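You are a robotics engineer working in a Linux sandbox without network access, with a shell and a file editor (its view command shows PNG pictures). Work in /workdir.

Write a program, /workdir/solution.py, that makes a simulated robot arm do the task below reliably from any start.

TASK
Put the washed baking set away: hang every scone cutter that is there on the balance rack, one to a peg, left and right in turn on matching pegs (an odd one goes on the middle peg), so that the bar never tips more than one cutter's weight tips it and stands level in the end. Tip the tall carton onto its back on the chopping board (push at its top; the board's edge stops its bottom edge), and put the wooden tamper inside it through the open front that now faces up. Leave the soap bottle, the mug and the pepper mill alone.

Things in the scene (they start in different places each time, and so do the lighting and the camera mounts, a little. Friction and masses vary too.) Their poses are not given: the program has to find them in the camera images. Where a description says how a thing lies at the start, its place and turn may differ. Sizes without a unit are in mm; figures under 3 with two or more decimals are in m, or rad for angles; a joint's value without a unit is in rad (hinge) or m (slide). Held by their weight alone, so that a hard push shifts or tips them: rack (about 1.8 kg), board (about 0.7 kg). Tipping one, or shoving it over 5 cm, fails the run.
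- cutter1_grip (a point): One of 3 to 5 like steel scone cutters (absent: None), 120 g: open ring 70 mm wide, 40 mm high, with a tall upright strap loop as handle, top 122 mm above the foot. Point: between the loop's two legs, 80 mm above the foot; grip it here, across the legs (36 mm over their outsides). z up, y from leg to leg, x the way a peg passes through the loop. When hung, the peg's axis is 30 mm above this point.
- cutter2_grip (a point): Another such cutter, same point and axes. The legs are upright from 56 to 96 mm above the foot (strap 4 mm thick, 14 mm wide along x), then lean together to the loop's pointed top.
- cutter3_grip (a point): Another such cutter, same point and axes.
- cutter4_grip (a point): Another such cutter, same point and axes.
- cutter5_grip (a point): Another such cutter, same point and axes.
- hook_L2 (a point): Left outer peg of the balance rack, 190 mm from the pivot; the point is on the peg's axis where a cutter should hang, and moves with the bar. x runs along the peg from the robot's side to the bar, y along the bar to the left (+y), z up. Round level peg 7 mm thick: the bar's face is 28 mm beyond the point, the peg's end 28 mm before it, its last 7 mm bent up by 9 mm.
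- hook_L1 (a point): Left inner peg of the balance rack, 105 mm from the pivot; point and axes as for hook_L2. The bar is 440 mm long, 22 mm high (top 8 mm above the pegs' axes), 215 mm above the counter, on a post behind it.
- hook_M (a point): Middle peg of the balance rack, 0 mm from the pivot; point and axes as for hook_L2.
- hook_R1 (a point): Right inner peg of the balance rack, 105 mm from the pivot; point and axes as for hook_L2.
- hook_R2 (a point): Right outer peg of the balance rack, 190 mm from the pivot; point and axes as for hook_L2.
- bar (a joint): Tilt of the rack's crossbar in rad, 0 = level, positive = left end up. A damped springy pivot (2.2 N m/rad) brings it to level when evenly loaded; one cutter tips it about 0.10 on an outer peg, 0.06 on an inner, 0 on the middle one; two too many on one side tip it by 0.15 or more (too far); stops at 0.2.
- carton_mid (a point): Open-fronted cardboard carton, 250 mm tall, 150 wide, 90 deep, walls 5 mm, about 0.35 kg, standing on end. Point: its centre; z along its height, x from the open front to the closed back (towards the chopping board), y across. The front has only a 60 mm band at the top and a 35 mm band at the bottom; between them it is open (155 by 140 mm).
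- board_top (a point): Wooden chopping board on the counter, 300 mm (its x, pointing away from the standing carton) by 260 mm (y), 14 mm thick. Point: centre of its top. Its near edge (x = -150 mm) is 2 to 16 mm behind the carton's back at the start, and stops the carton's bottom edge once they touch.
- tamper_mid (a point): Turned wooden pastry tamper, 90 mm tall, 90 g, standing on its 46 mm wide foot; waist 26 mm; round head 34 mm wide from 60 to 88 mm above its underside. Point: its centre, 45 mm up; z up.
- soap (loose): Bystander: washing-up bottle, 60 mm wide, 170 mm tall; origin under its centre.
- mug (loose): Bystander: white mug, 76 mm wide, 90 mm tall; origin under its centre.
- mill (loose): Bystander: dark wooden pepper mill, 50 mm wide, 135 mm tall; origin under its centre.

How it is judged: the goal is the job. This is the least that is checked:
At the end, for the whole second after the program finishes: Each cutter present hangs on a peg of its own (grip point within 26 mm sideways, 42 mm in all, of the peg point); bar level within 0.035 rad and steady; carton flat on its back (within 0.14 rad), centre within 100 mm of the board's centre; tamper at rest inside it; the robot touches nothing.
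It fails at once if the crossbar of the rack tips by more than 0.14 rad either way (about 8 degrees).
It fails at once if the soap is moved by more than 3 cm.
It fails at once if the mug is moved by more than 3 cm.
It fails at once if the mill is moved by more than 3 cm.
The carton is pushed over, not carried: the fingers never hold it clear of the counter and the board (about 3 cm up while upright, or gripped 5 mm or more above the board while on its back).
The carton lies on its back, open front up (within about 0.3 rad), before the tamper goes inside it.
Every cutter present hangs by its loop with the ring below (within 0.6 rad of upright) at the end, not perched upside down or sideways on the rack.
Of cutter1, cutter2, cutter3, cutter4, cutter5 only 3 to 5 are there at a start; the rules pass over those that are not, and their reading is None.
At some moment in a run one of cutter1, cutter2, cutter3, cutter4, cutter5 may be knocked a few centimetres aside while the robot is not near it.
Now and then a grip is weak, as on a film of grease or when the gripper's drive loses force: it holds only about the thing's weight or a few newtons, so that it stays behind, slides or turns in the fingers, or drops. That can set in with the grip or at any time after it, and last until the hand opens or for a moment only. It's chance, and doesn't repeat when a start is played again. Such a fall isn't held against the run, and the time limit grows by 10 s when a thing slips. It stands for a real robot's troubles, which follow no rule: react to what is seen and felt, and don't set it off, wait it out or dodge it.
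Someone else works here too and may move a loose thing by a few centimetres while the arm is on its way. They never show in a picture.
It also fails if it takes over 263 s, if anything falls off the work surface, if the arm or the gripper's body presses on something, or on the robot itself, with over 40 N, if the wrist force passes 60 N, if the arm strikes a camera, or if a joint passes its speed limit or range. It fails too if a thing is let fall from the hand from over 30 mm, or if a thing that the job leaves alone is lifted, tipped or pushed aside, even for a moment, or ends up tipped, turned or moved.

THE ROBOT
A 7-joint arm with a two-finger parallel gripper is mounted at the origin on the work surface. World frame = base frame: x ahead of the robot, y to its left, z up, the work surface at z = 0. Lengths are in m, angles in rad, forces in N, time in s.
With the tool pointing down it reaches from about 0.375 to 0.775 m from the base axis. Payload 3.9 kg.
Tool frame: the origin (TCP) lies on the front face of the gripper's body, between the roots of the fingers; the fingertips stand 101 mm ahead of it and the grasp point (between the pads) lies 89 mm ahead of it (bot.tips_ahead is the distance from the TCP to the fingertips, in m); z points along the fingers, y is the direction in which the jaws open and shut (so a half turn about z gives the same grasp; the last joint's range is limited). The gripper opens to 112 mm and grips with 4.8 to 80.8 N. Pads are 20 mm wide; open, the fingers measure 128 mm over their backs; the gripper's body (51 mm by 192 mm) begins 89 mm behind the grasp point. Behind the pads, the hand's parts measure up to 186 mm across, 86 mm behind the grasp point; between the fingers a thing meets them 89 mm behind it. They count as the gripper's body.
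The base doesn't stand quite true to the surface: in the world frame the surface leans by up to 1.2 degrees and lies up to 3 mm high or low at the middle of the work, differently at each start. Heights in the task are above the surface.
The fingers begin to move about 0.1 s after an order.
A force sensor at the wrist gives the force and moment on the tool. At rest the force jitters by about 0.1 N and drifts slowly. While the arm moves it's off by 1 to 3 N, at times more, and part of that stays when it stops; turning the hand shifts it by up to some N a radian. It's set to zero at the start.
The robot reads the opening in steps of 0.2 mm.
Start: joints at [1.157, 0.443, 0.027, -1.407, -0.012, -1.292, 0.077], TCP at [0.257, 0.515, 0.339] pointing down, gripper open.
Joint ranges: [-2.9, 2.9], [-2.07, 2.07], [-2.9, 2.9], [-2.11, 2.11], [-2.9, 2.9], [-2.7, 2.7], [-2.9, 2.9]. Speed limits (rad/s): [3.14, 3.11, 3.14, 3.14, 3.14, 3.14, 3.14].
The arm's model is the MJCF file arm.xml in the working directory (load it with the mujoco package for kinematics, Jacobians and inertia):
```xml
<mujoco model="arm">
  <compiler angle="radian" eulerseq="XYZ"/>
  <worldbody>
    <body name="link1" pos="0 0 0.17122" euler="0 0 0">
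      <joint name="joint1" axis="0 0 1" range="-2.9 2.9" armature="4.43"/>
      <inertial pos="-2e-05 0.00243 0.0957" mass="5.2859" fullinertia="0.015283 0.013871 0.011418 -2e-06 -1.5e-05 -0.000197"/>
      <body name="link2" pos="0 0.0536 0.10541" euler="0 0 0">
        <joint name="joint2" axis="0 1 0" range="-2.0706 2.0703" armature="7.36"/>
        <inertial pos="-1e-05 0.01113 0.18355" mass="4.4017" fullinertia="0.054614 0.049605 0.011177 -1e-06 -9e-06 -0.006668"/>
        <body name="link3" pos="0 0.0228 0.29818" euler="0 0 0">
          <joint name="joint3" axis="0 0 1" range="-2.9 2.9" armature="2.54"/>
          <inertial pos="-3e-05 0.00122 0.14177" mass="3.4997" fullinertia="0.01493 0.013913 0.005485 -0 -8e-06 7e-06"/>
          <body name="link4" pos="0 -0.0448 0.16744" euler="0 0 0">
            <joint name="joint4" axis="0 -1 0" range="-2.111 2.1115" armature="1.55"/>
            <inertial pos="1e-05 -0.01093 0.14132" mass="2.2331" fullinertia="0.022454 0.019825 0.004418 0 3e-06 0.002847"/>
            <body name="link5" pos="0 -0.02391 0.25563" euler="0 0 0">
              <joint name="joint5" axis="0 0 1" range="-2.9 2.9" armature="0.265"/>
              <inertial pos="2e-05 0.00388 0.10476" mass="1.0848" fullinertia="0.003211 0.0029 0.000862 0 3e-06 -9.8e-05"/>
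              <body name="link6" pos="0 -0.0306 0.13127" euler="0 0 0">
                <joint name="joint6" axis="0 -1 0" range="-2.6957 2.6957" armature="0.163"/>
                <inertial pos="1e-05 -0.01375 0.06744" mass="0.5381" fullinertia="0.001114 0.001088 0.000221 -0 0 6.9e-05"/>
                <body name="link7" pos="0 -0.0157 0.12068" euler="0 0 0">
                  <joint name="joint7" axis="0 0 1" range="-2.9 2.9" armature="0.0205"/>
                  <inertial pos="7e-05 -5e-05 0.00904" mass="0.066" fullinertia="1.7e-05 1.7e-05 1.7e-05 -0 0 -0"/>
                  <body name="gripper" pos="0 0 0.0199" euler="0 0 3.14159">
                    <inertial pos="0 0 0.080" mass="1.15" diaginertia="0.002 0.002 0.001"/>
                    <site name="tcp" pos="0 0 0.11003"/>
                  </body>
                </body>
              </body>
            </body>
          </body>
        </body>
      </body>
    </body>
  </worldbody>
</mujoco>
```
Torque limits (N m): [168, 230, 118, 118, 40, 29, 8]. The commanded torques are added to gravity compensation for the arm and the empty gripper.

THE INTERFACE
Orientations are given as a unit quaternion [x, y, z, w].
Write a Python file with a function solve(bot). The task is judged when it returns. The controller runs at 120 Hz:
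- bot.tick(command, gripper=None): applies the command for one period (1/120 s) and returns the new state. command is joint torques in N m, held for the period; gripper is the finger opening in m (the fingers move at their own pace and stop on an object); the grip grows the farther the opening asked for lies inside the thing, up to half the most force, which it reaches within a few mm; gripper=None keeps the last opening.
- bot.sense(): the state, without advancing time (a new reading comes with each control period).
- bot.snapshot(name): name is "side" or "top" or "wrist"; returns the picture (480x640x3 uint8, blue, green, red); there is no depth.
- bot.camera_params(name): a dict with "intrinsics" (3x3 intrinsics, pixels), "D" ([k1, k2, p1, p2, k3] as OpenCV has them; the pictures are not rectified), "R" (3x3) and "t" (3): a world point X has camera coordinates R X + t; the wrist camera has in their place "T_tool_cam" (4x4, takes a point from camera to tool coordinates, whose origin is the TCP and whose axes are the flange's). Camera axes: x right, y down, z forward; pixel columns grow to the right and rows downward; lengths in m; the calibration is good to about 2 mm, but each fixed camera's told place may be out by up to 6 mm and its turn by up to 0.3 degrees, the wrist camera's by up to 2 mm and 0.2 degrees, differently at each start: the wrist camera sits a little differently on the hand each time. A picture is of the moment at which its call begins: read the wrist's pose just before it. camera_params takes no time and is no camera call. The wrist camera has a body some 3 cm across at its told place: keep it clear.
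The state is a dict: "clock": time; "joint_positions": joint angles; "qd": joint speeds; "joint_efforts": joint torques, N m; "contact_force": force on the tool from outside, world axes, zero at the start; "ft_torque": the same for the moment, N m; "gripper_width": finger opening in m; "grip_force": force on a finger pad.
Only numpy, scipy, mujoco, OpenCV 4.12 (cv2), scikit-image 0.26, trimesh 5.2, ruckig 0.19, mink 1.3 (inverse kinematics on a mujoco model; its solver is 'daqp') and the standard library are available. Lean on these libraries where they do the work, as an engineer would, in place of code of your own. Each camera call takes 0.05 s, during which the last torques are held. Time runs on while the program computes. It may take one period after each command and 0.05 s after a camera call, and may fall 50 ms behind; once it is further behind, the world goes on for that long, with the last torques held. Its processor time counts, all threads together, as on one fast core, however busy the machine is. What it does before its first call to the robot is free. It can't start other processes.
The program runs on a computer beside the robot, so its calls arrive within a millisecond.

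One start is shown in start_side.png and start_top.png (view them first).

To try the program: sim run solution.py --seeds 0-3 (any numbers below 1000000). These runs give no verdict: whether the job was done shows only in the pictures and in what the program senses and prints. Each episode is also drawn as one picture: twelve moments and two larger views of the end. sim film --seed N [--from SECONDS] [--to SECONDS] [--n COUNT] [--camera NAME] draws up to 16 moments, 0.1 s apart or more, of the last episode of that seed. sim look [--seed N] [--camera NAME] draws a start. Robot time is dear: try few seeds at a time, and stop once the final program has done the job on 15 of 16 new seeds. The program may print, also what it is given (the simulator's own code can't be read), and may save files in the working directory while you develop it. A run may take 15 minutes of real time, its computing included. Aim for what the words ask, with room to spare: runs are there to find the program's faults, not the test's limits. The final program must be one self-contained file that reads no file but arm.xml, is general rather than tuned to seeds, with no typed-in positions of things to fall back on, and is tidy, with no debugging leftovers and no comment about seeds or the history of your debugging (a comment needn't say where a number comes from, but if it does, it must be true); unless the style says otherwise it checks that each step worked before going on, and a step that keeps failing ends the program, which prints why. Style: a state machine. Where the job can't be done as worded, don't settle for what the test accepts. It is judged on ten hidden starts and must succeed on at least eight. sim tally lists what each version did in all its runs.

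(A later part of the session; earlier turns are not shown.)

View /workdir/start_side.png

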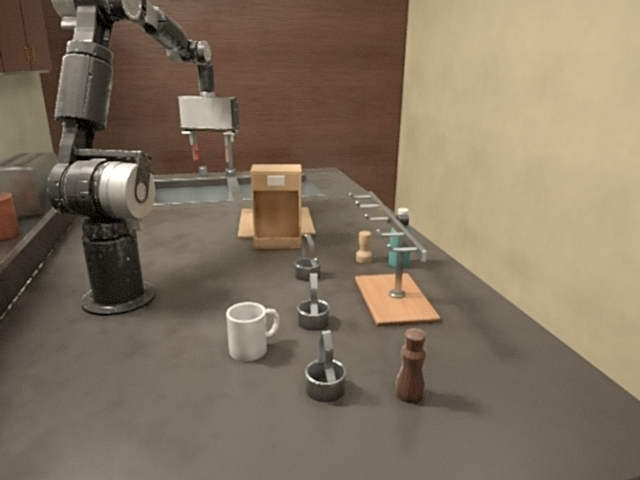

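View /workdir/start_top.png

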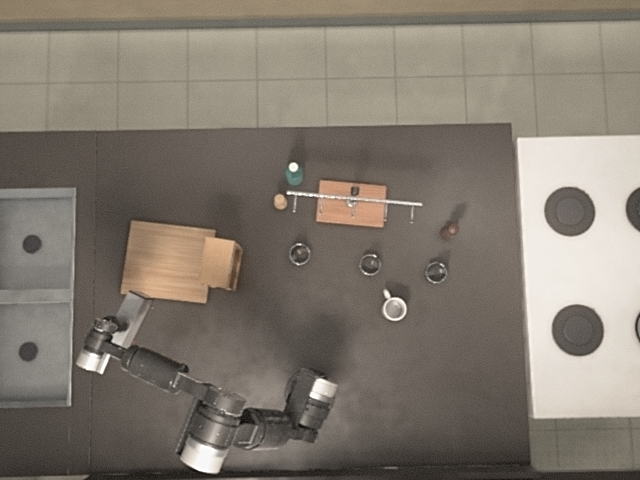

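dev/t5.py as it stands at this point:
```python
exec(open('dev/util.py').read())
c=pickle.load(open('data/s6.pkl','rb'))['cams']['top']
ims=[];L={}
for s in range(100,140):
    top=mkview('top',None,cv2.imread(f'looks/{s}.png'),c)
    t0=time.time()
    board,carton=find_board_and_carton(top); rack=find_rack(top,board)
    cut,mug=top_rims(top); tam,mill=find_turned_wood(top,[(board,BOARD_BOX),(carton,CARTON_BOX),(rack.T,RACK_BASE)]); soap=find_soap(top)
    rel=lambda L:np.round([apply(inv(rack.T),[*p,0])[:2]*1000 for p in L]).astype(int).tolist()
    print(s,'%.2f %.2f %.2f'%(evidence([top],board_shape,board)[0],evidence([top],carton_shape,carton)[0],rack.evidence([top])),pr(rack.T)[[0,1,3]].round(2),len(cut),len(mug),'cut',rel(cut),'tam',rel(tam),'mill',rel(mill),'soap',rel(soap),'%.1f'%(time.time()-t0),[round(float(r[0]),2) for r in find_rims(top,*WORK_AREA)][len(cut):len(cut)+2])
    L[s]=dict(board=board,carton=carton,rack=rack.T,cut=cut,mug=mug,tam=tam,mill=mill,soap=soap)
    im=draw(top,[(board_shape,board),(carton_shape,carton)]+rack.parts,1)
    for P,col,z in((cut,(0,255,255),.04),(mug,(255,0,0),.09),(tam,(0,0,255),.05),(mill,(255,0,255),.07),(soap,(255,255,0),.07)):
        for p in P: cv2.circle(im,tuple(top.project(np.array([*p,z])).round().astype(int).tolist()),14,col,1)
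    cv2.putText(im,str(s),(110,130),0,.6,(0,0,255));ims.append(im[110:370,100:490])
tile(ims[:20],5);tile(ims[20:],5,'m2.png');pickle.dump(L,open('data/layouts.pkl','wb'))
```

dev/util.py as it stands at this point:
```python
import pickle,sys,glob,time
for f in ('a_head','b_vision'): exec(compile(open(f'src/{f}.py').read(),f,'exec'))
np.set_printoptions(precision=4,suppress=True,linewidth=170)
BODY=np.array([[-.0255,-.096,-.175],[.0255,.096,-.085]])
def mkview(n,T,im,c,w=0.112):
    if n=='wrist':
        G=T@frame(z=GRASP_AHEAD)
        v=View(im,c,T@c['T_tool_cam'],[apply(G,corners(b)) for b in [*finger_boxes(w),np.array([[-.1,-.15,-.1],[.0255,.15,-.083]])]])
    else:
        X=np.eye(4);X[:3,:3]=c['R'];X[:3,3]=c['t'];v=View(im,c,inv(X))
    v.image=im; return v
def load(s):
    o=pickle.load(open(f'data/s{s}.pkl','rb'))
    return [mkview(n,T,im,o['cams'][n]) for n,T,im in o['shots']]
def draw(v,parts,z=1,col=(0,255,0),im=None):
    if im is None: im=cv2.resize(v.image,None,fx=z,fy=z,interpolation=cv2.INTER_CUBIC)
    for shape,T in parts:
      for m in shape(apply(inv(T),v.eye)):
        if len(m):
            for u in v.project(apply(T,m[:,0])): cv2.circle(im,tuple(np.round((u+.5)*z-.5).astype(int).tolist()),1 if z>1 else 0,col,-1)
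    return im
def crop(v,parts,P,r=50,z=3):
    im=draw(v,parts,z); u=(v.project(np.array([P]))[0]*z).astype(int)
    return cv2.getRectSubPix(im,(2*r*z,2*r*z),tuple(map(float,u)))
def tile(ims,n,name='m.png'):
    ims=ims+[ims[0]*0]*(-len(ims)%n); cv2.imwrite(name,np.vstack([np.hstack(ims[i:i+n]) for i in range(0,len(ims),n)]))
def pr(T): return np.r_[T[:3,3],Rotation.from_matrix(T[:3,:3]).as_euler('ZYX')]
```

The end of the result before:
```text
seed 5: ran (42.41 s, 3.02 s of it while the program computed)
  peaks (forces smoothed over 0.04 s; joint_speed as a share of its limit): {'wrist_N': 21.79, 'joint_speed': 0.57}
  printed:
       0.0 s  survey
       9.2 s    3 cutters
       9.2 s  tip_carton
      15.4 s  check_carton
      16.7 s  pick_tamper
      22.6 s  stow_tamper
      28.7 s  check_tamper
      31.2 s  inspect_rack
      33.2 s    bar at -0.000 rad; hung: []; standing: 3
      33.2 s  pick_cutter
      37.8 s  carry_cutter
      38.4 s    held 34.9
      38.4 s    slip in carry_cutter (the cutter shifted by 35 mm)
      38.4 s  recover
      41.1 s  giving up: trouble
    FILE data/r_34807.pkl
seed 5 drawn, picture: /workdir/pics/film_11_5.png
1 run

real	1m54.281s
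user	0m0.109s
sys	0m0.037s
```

```bash
cd /workdir; cat >> dev/util.py <<'E'
def run(s): return pickle.load(open(f'data/r{s}.pkl','rb'))
def rview(o,k):
    S=o['shots'][k]; im=cv2.imdecode(S['im'],1); c=o['cams'][S['n']]; hand=S['hand']
    if S['n']=='top':
        T=np.eye(4);T[:3,:3],T[:3,3]=c['R'],c['t']; v=View(im,c,inv(S['counter'])@S['top_error']@inv(T),[apply(hand,corners(HAND_BODY))])
    else: v=View(im,c,hand@frame(z=-GRASP_AHEAD)@c['T_tool_cam'],[apply(hand,corners(b)) for b in (*finger_boxes(S['w']),HAND_IN_PICTURE)])
    v.image=im; return v
E
cat > dev/shots.py <<'E'
exec(open('dev/util.py').read())
o=run(sys.argv[1]); t0,t1=map(float,sys.argv[2:4]); ims=[]
for k,S in enumerate(o['shots']):
    if t0<=S['t']<=t1:
        v=rview(o,k); im=v.image.copy(); e=cv2.Canny((v.clear*255).astype(np.uint8),50,100); im[e>0]=(255,128,0)
        if S['held'] is not None and 'tamper' not in S['state']: draw(v,[(cutter_shape,S['hand']@S['held'])],im=im)
        cv2.putText(im,f"{k} {S['t']:.1f} {S['state']} w={S['w']*1e3:.1f}",(5,350),0,.6,(0,255,255),2); ims.append(im[:360] if S['n']=='wrist' else im[60:420])
tile(ims[:16],3 if len(ims)<=12 else 4)
E
cat > dev/plot.py <<'E'
exec(open('dev/util.py').read())
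o=run(sys.argv[1]); t0,t1=map(float,sys.argv[2:4]); L=o['log']; L=L[(L[:,0]>=t0)&(L[:,0]<=t1)]
n=int(sys.argv[4]) if len(sys.argv)>4 else 6
for i in range(0,len(L)-n,n):
    r=L[i:i+n].mean(0); print('%.2f F %6.2f %6.2f %6.2f w %5.1f g %5.1f  p %.4f %.4f %.4f'%(r[0],*r[8:11],r[11]*1e3,r[12],*r[13:16]))
E
python3 dev/shots.py 5 12 42; python3 dev/plot.py 5 36 39 6;  python3 -c "
exec(open('dev/util.py').read())
L=run(5)['log'];F=norm(L[:,8:11],axis=1);k=F>3;print(np.unique(L[k,0].round(1)),F.max())"
```

View /workdir/m.png

```text
36.02 F   2.92  -1.33  -0.11 w  68.1 g   0.0  p 0.5325 -0.0147 0.1492
36.07 F   2.93  -1.39  -0.14 w  68.1 g   0.0  p 0.5325 -0.0147 0.1492
36.14 F   3.00  -1.66  -0.12 w  68.1 g   0.0  p 0.5325 -0.0147 0.1492
36.22 F   3.08  -1.54   0.85 w  68.1 g   0.0  p 0.5325 -0.0147 0.1490
36.27 F   2.89  -1.59   0.68 w  68.1 g   0.0  p 0.5325 -0.0147 0.1480
36.32 F   2.93  -1.17   0.91 w  68.1 g   0.0  p 0.5325 -0.0147 0.1457
36.37 F   2.99  -2.11   0.42 w  68.1 g   0.0  p 0.5325 -0.0147 0.1424
36.42 F   3.83  -1.70   0.15 w  68.1 g   0.0  p 0.5324 -0.0148 0.1380
36.47 F   3.04  -1.50  -0.04 w  68.1 g   0.0  p 0.5324 -0.0148 0.1330
36.52 F   2.58  -1.60   0.70 w  68.1 g   0.0  p 0.5323 -0.0148 0.1280
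36.57 F   2.56  -1.54   0.99 w  68.1 g   0.0  p 0.5323 -0.0148 0.1230
36.62 F   2.13  -2.15   0.71 w  68.1 g   0.0  p 0.5322 -0.0148 0.1180
36.67 F   2.57  -2.28  -0.12 w  68.1 g   0.0  p 0.5322 -0.0149 0.1130
36.72 F   2.15  -1.92  -0.03 w  68.1 g   0.0  p 0.5321 -0.0149 0.1080
36.77 F   2.43  -2.04   0.01 w  68.1 g   0.0  p 0.5321 -0.0149 0.1030
36.82 F   2.26  -2.41  -0.18 w  68.1 g   0.0  p 0.5320 -0.0149 0.0980
36.87 F   2.56  -1.82  -0.30 w  68.1 g   0.0  p 0.5320 -0.0149 0.0930
36.92 F   2.79  -1.80  -0.14 w  68.1 g   0.0  p 0.5319 -0.0150 0.0882
36.97 F   2.83  -1.52  -0.49 w  68.1 g   0.0  p 0.5319 -0.0150 0.0844
37.02 F   2.76  -1.70  -0.17 w  68.1 g   0.0  p 0.5319 -0.0150 0.0816
37.07 F   2.91  -1.52  -0.64 w  68.1 g   0.0  p 0.5318 -0.0150 0.0800
37.12 F   2.91  -1.57  -0.22 w  68.1 g   0.0  p 0.5318 -0.0150 0.0794
37.17 F   2.84  -1.60  -0.01 w  68.1 g   0.0  p 0.5318 -0.0150 0.0794
37.22 F   2.70  -1.56   0.19 w  68.1 g   0.0  p 0.5318 -0.0150 0.0794
37.29 F   2.76  -1.64   0.06 w  68.1 g   0.0  p 0.5318 -0.0150 0.0794
37.37 F   2.75  -1.58   0.05 w  68.1 g   0.0  p 0.5318 -0.0150 0.0794
37.42 F   2.74  -1.67   0.07 w  67.9 g   0.0  p 0.5318 -0.0150 0.0794
37.47 F   2.75  -1.64   0.04 w  65.6 g   0.0  p 0.5318 -0.0150 0.0794
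37.52 F   2.80  -1.61   0.10 w  60.7 g   0.0  p 0.5318 -0.0150 0.0794
37.57 F   2.82  -1.72   0.01 w  54.9 g   0.0  p 0.5318 -0.0150 0.0794
37.62 F   2.75  -1.67   0.09 w  48.9 g   0.0  p 0.5318 -0.0150 0.0794
37.67 F   2.73  -1.67   0.10 w  42.7 g   0.0  p 0.5318 -0.0150 0.0794
37.72 F   2.88  -1.46   1.08 w  36.9 g  16.7  p 0.5318 -0.0150 0.0794
37.77 F   2.67  -1.60   1.12 w  35.8 g  40.4  p 0.5318 -0.0150 0.0794
37.82 F   2.75  -1.59   1.11 w  35.8 g  40.4  p 0.5318 -0.0150 0.0794
37.87 F   2.94  -1.53  -1.43 w  35.8 g  40.4  p 0.5318 -0.0150 0.0800
37.92 F   2.82  -1.21  -2.04 w  35.8 g  40.4  p 0.5318 -0.0150 0.0817
37.97 F   3.26  -1.03  -1.14 w  35.8 g  40.4  p 0.5318 -0.0150 0.0844
38.02 F   2.41  -1.22  -1.23 w  35.8 g  40.4  p 0.5318 -0.0150 0.0882
38.07 F   2.51  -0.99  -1.29 w  35.8 g  40.4  p 0.5318 -0.0150 0.0920
38.12 F   2.50  -1.72  -0.74 w  35.8 g  40.4  p 0.5318 -0.0150 0.0949
38.17 F   2.52  -1.71  -1.01 w  35.8 g  40.4  p 0.5318 -0.0150 0.0967
38.22 F   2.66  -1.78  -0.97 w  35.8 g  40.4  p 0.5318 -0.0150 0.0973
38.27 F   2.82  -1.77  -1.32 w  35.8 g  40.4  p 0.5318 -0.0150 0.0974
38.32 F   2.82  -1.79  -1.45 w  35.8 g  40.4  p 0.5318 -0.0150 0.0974
38.38 F   2.78  -1.68  -1.42 w  35.8 g  40.4  p 0.5318 -0.0150 0.0974
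38.47 F   2.75  -1.74  -1.39 w  35.8 g  40.4  p 0.5318 -0.0150 0.0974
38.54 F   2.71  -1.75  -1.40 w  35.8 g  40.4  p 0.5318 -0.0150 0.0974
38.62 F   2.87  -1.63  -1.38 w  35.8 g  40.4  p 0.5318 -0.0150 0.0974
38.67 F   2.68  -1.76  -1.33 w  35.8 g  40.4  p 0.5318 -0.0150 0.0974
38.72 F   2.70  -1.79  -1.45 w  35.8 g  40.4  p 0.5318 -0.0150 0.0974
38.77 F   2.68  -1.73  -1.43 w  35.8 g  40.4  p 0.5318 -0.0150 0.0974
38.82 F   2.65  -1.74  -1.41 w  35.8 g  40.4  p 0.5318 -0.0150 0.0974
38.87 F   2.70  -1.71  -1.43 w  35.8 g  40.4  p 0.5318 -0.0150 0.0974
38.92 F   2.68  -1.67  -1.36 w  35.8 g  40.4  p 0.5318 -0.0150 0.0974
38.97 F   2.75  -1.64  -1.45 w  35.8 g  40.4  p 0.5318 -0.0150 0.0974
[ 2.1  2.2  2.4  2.6  2.7  2.8  2.9  3.   3.1  3.2  3.3  3.5  3.6  3.7  3.8  3.9  4.   4.1  4.2  5.1  5.2  5.3  5.4  6.   6.1  6.2  6.4  6.5  8.3  8.4  8.5  8.6  8.7
  8.8  8.9  9.   9.1  9.2  9.3  9.4  9.5  9.6  9.7  9.8 10.  10.1 10.3 10.4 12.6 15.5 15.6 17.3 17.4 17.5 17.6 17.7 17.8 17.9 18.  18.1 18.2 18.5 19.1 19.2 19.3 19.4
 19.5 19.6 19.7 19.8 19.9 20.  20.1 20.2 20.3 20.4 20.5 20.6 20.7 20.8 20.9 21.  21.1 21.2 21.3 21.4 21.5 21.6 21.7 21.8 21.9 22.  22.1 22.2 22.3 22.4 22.5 22.6 22.7
 22.8 22.9 23.  23.1 23.2 23.3 23.4 23.5 23.6 23.7 23.8 23.9 24.  24.1 24.2 24.3 24.4 24.5 24.6 24.7 24.8 24.9 25.  25.1 25.2 25.3 25.4 25.5 25.6 25.7 25.8 25.9 26.
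 26.1 26.2 26.3 26.4 26.5 26.6 26.7 26.8 26.9 27.  27.1 27.2 27.3 27.4 27.5 27.6 27.7 27.8 27.9 28.  28.1 28.2 28.3 28.4 28.5 28.6 28.7 28.8 28.9 29.  29.1 29.2 29.3
 29.4 29.5 29.6 29.7 29.8 29.9 30.  30.1 30.2 30.3 30.6 31.6 31.7 31.8 31.9 32.  32.1 32.2 32.3 32.4 32.5 32.6 32.7 32.8 32.9 33.5 33.6 33.7 33.8 34.  34.1 34.2 34.7
 34.8 34.9 35.  35.1 35.2 35.3 35.4 35.5 35.6 35.7 35.8 35.9 36.  36.1 36.2 36.3 36.4 36.5 36.6 36.7 36.8 36.9 37.  37.1 37.2 37.3 37.4 37.5 37.6 37.7 37.8 37.9 38.
 38.1 38.2 38.3 38.4 38.5 38.6 38.7 38.8 38.9 39.  39.1 39.2 39.3 39.4 39.5 39.6 39.7 39.8 39.9 40.  40.1 40.2 40.3 40.4 40.5 40.6 40.7 40.8 40.9 41.  41.1] 24.4196732381024
```

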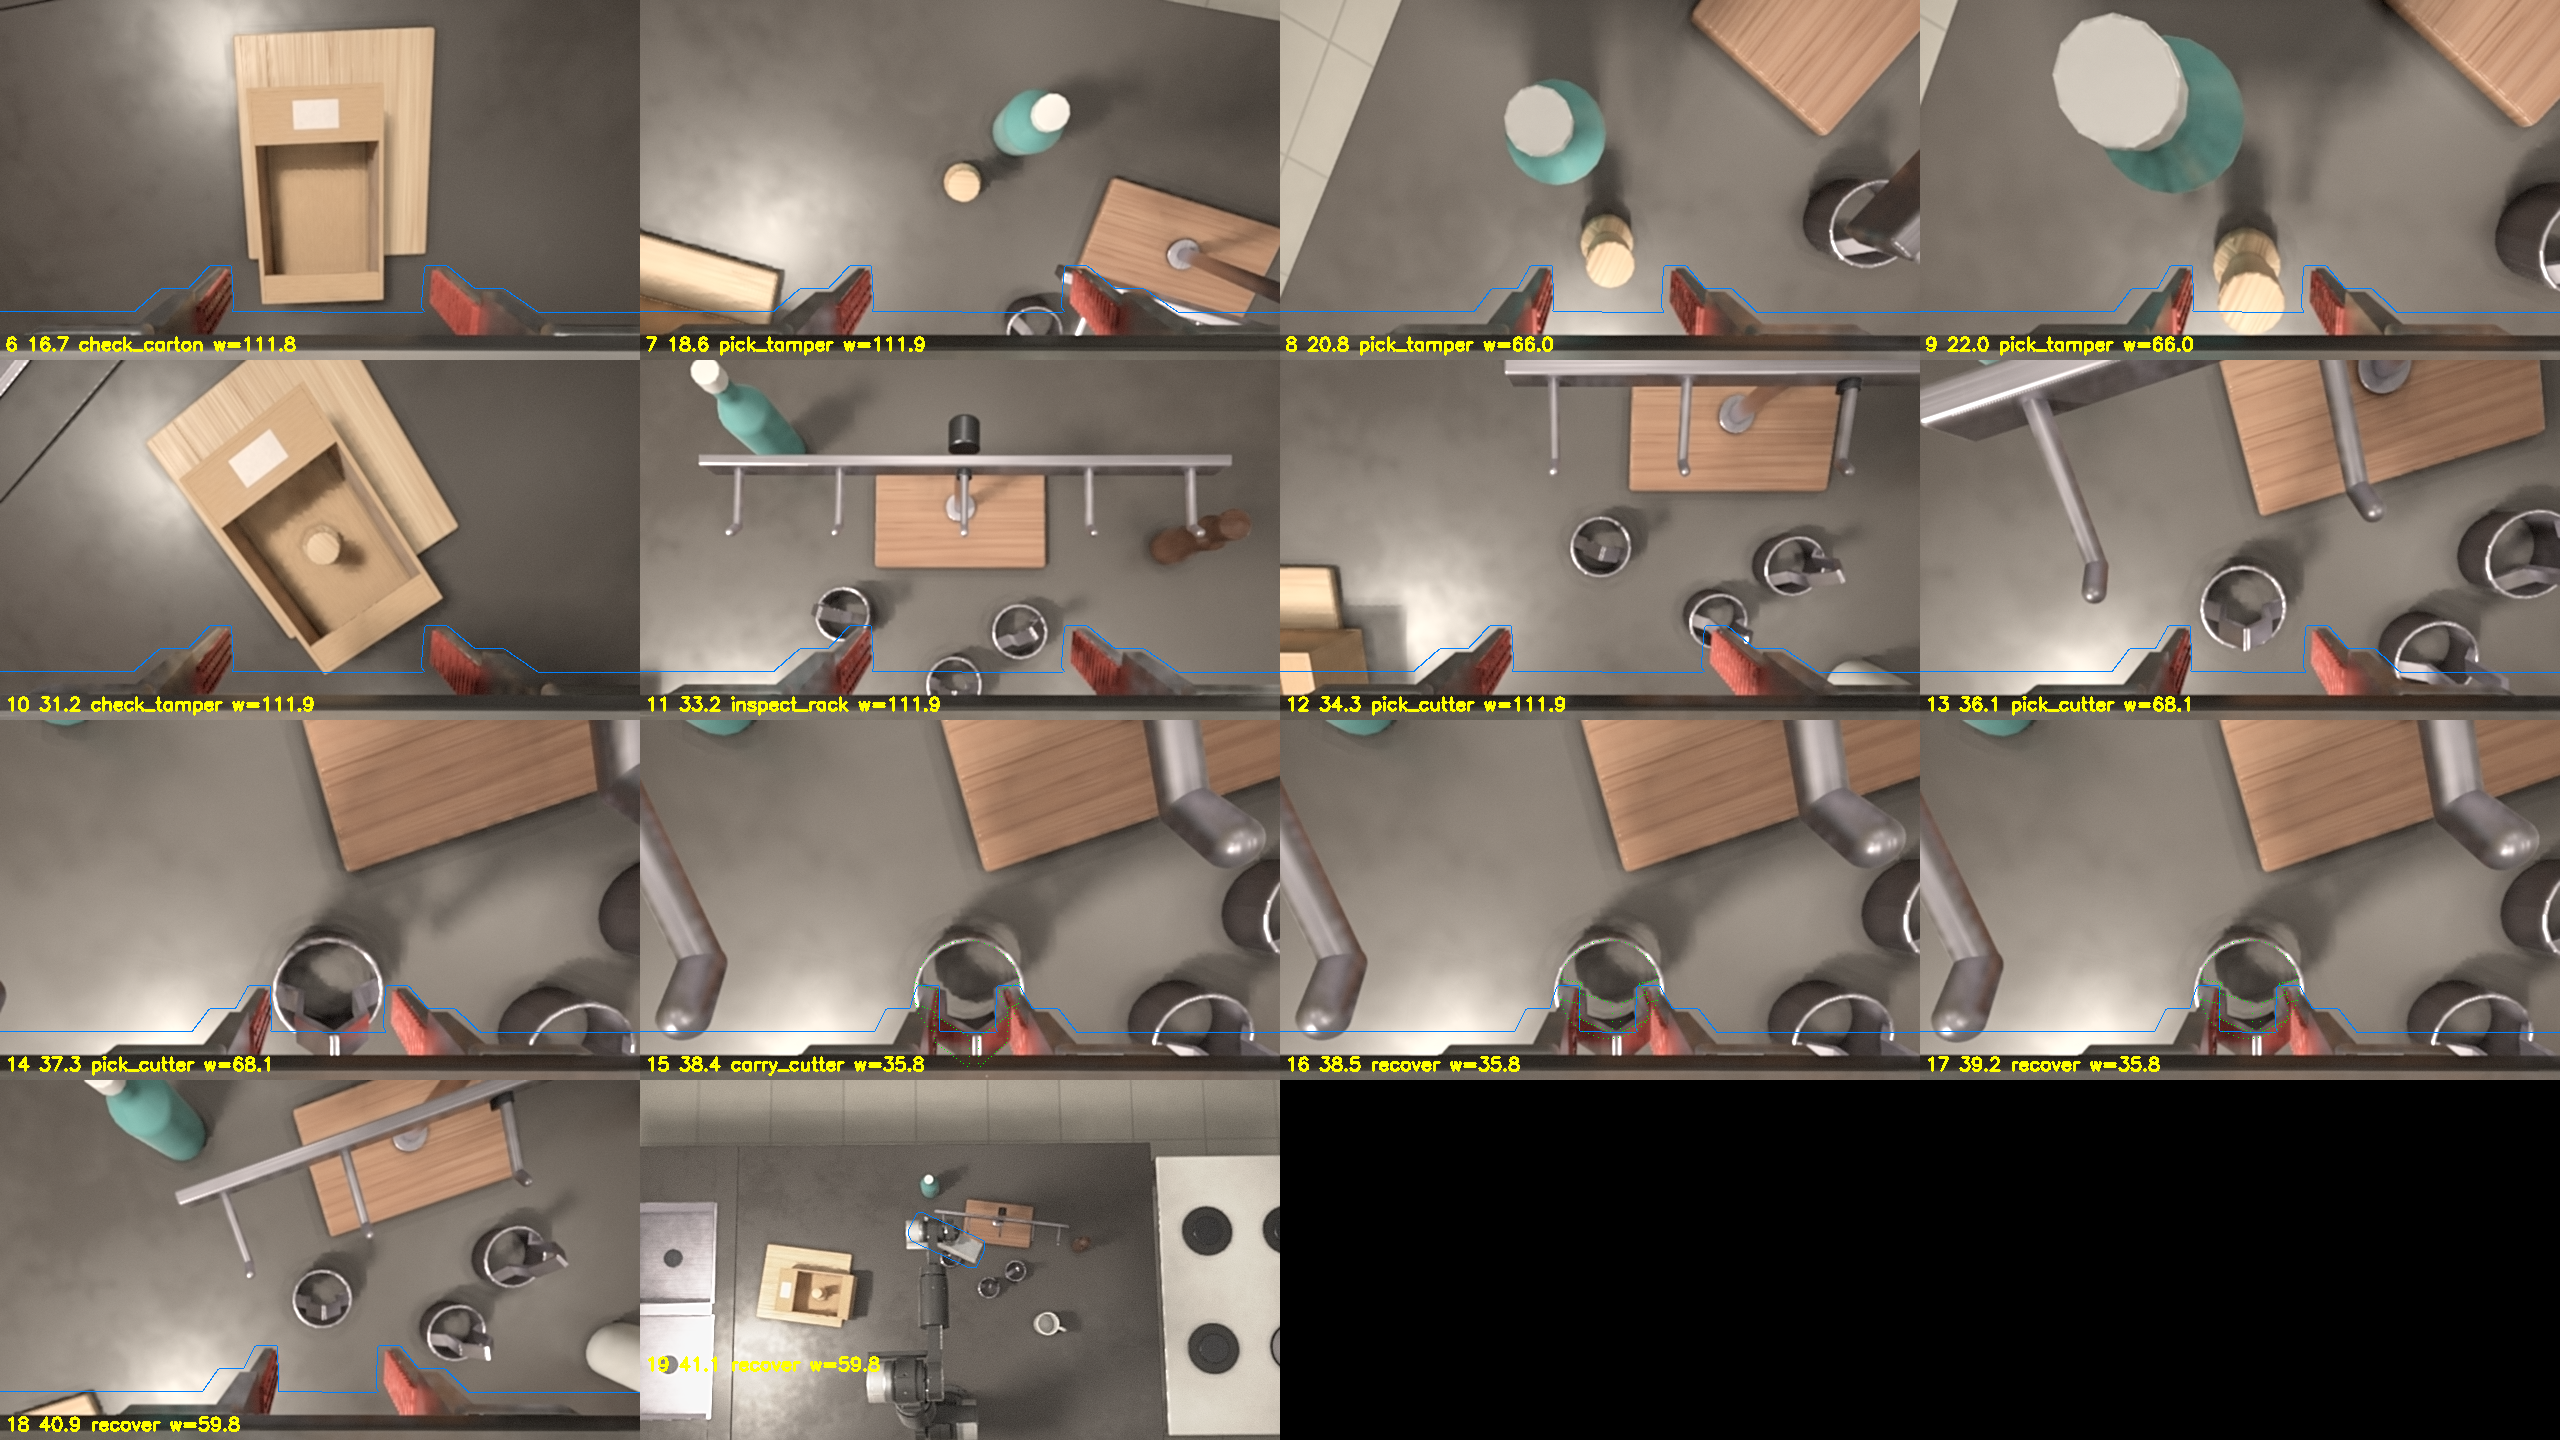

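```bash
cd /workdir; python3 dev/plot.py 5 26.9 27.9 3 | cut -c1-70; cat > dev/t6.py <<'E'
exec(open('dev/util.py').read())
ims=[]
for s in (2,4,5,6,7,8,9,10,11):
    o=pickle.load(open(f'data/s{s}.pkl','rb')); c=o['cams']['wrist']; out=[]
    for n,T,im in o['shots'][4:8]:
        v=View(im,c,frame(z=-GRASP_AHEAD)@c['T_tool_cam'])
        red=(v.lab[...,1]>12)&(v.lab[...,1]>1.1*v.lab[...,2])
        P=np.array([[x,y,.0118] for y in(-.056,.056) for x in(.01,-.01)]); U=v.project(P)
        r=[]
        for k,sg in((0,1),(2,-1)):
            u0,v0=U[k].astype(int); w=red[v0-10:v0+25,u0-15:u0+16]
            ys,xs=np.nonzero(w); xs=xs+u0-15; ys=ys+v0-10
            r+= [np.median([sg*np.max(sg*xs[ys==y]) for y in np.unique(ys) if y>v0+6 and y<v0+18])-(U[k,0]+U[k+1,0])/2, ys.min()-U[k,1]]
        out.append(r)
    print(s,np.round(out,1).tolist(),c['T_tool_cam'][:3,3], v.project(np.array([[.0255,0,-.089]])))
    z=cv2.resize(im,None,fx=4,fy=4,interpolation=cv2.INTER_CUBIC)
    for u in U: cv2.circle(z,tuple(((u+.5)*4).astype(int).tolist()),2,(0,255,0),-1)
    ims.append(np.hstack([z[1020:1440,720:1000],z[1020:1440,1660:1940]]))
tile(ims,3)
E
python3 dev/t6.py
```

View /workdir/m.png

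```text
26.91 F   3.21  -2.54  -0.68 w  33.2 g  40.4  p 0.4046 0.4378 0.1080
26.93 F   3.04  -2.83  -0.49 w  33.2 g  40.4  p 0.4046 0.4378 0.1070
26.96 F   3.12  -2.71  -0.67 w  33.2 g  40.4  p 0.4046 0.4378 0.1060
26.98 F   3.17  -3.13  -0.92 w  33.2 g  40.4  p 0.4046 0.4378 0.1050
27.01 F   3.28  -2.56  -1.03 w  33.2 g  40.4  p 0.4046 0.4378 0.1040
27.03 F   3.40  -2.94  -1.33 w  33.2 g  40.4  p 0.4046 0.4378 0.1030
27.06 F   3.67  -3.41  -1.30 w  33.2 g  40.4  p 0.4046 0.4378 0.1020
27.08 F   3.52  -3.27  -0.76 w  33.2 g  40.4  p 0.4046 0.4378 0.1010
27.11 F   3.21  -3.07  -0.66 w  33.2 g  40.4  p 0.4046 0.4378 0.1000
27.13 F   3.25  -3.08  -0.30 w  33.2 g  40.4  p 0.4046 0.4378 0.0990
27.16 F   3.09  -3.08  -0.42 w  33.2 g  40.4  p 0.4046 0.4378 0.0980
27.18 F   2.91  -2.69  -0.26 w  33.2 g  40.4  p 0.4046 0.4378 0.0970
27.21 F   2.68  -2.35  -0.13 w  33.2 g  40.4  p 0.4046 0.4378 0.0960
27.23 F   3.03  -2.73  -0.41 w  33.2 g  40.4  p 0.4046 0.4378 0.0950
27.26 F   2.58  -2.83  -0.91 w  33.2 g  40.4  p 0.4046 0.4378 0.0940
27.28 F   2.96  -2.31  -0.76 w  33.2 g  40.4  p 0.4046 0.4378 0.0930
27.31 F   2.38  -3.05   9.57 w  33.2 g  40.4  p 0.4046 0.4378 0.0920
27.33 F   2.55  -4.46  22.68 w  33.2 g  40.4  p 0.4046 0.4378 0.0914
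27.36 F   2.58  -4.51  21.77 w  33.2 g  40.4  p 0.4046 0.4378 0.0913
27.38 F   2.55  -4.62  21.84 w  33.2 g  40.4  p 0.4046 0.4378 0.0913
27.41 F   2.71  -4.74  21.98 w  33.2 g  40.4  p 0.4046 0.4378 0.0913
27.43 F   2.62  -4.75  21.89 w  33.2 g  40.4  p 0.4046 0.4378 0.0913
27.46 F   2.58  -4.72  21.99 w  33.2 g  40.4  p 0.4046 0.4378 0.0913
27.48 F   2.56  -4.72  21.95 w  33.2 g  40.4  p 0.4046 0.4378 0.0913
27.51 F   4.62  -2.57   9.33 w  33.7 g   5.9  p 0.4046 0.4378 0.0913
27.53 F   1.62  -4.10  -1.92 w  35.2 g   0.0  p 0.4046 0.4378 0.0913
27.56 F   3.94  -1.86   2.05 w  37.4 g   0.0  p 0.4046 0.4378 0.0913
27.58 F   2.36  -3.64  -1.05 w  40.0 g   0.0  p 0.4046 0.4378 0.0913
27.61 F   3.15  -2.92   0.77 w  42.8 g   0.0  p 0.4046 0.4378 0.0913
27.63 F   2.58  -3.03  -0.27 w  45.7 g   0.0  p 0.4046 0.4378 0.0913
27.66 F   2.94  -3.06   0.50 w  48.8 g   0.0  p 0.4046 0.4378 0.0913
27.68 F   2.97  -3.08   0.20 w  51.7 g   0.0  p 0.4046 0.4378 0.0913
27.71 F   2.73  -3.06  -0.11 w  54.0 g   0.0  p 0.4046 0.4378 0.0913
27.73 F   2.93  -2.94   0.15 w  55.3 g   0.0  p 0.4046 0.4378 0.0913
27.76 F   2.81  -3.10  -0.07 w  56.1 g   0.0  p 0.4046 0.4378 0.0913
27.78 F   2.83  -2.92  -0.00 w  56.6 g   0.0  p 0.4046 0.4378 0.0913
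27.81 F   2.78  -3.00  -0.24 w  56.8 g   0.0  p 0.4046 0.4378 0.0913
27.83 F   2.90  -2.84  -0.07 w  57.0 g   0.0  p 0.4046 0.4378 0.0913
27.86 F   2.88  -3.01  -0.18 w  57.1 g   0.0  p 0.4046 0.4378 0.0913
27.88 F   2.91  -2.89  -0.13 w  57.1 g   0.0  p 0.4046 0.4378 0.0913
2 [[0.9, 4.2, 2.7, 3.2], [-5.1, 8.2, 2.7, 4.2], [0.9, 3.2, 1.7, 3.2], [0.9, 3.2, 2.7, 4.2]] [ 0.0693 -0.0086 -0.0904] [[344.3038 325.9244]]
4 [[-0.1, 1.2, 2.7, 0.2], [0.9, 1.2, 2.7, 0.2], [0.9, 1.2, 2.7, 0.2], [0.9, 1.2, 1.7, -0.8]] [ 0.0693 -0.0086 -0.0904] [[344.3083 325.9066]]
5 [[0.9, -0.8, 2.7, -0.8], [0.9, -0.8, 2.7, -0.8], [0.9, -1.8, 2.7, -0.8], [0.9, -0.8, 3.7, -0.8]] [ 0.0693 -0.0086 -0.0904] [[344.3052 325.9224]]
6 [[-1.1, 4.2, 4.7, 3.2], [0.9, 3.2, 4.7, 2.2], [0.9, 3.2, 4.7, 2.2], [0.9, 3.2, 4.7, 2.2]] [ 0.0693 -0.0086 -0.0904] [[344.3081 325.9095]]
7 [[-3.1, 4.2, 2.7, 1.2], [-1.1, 2.2, 1.7, 1.2], [-1.1, 1.2, 1.7, 1.2], [-1.1, 2.2, 1.7, 1.2]] [ 0.0693 -0.0086 -0.0904] [[344.307  325.9074]]
8 [[-0.1, 2.2, 4.7, 4.2], [-0.1, 3.2, 4.7, 4.2], [-0.1, 3.2, 4.7, 4.2], [-0.1, 3.2, 4.7, 4.2]] [ 0.0693 -0.0086 -0.0904] [[344.3035 325.9247]]
9 [[0.9, 2.2, 4.7, 2.2], [-0.1, 2.2, 4.7, 2.2], [-0.1, 3.2, 3.7, 1.2], [-0.1, 4.2, 4.7, 2.2]] [ 0.0693 -0.0086 -0.0904] [[344.3056 325.919 ]]
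10 [[-2.1, 4.2, -0.3, 3.2], [-3.1, 5.2, -1.3, 3.2], [-3.1, 5.2, -0.3, 3.2], [-3.1, 5.2, -0.3, 2.2]] [ 0.0693 -0.0086 -0.0904] [[344.3087 325.9095]]
11 [[2.9, 4.2, 4.7, 3.2], [2.9, 4.2, 5.7, 5.2], [1.9, 4.2, 4.7, 4.2], [2.9, 4.2, 5.7, 4.2]] [ 0.0693 -0.0086 -0.0904] [[344.3031 325.9216]]
```

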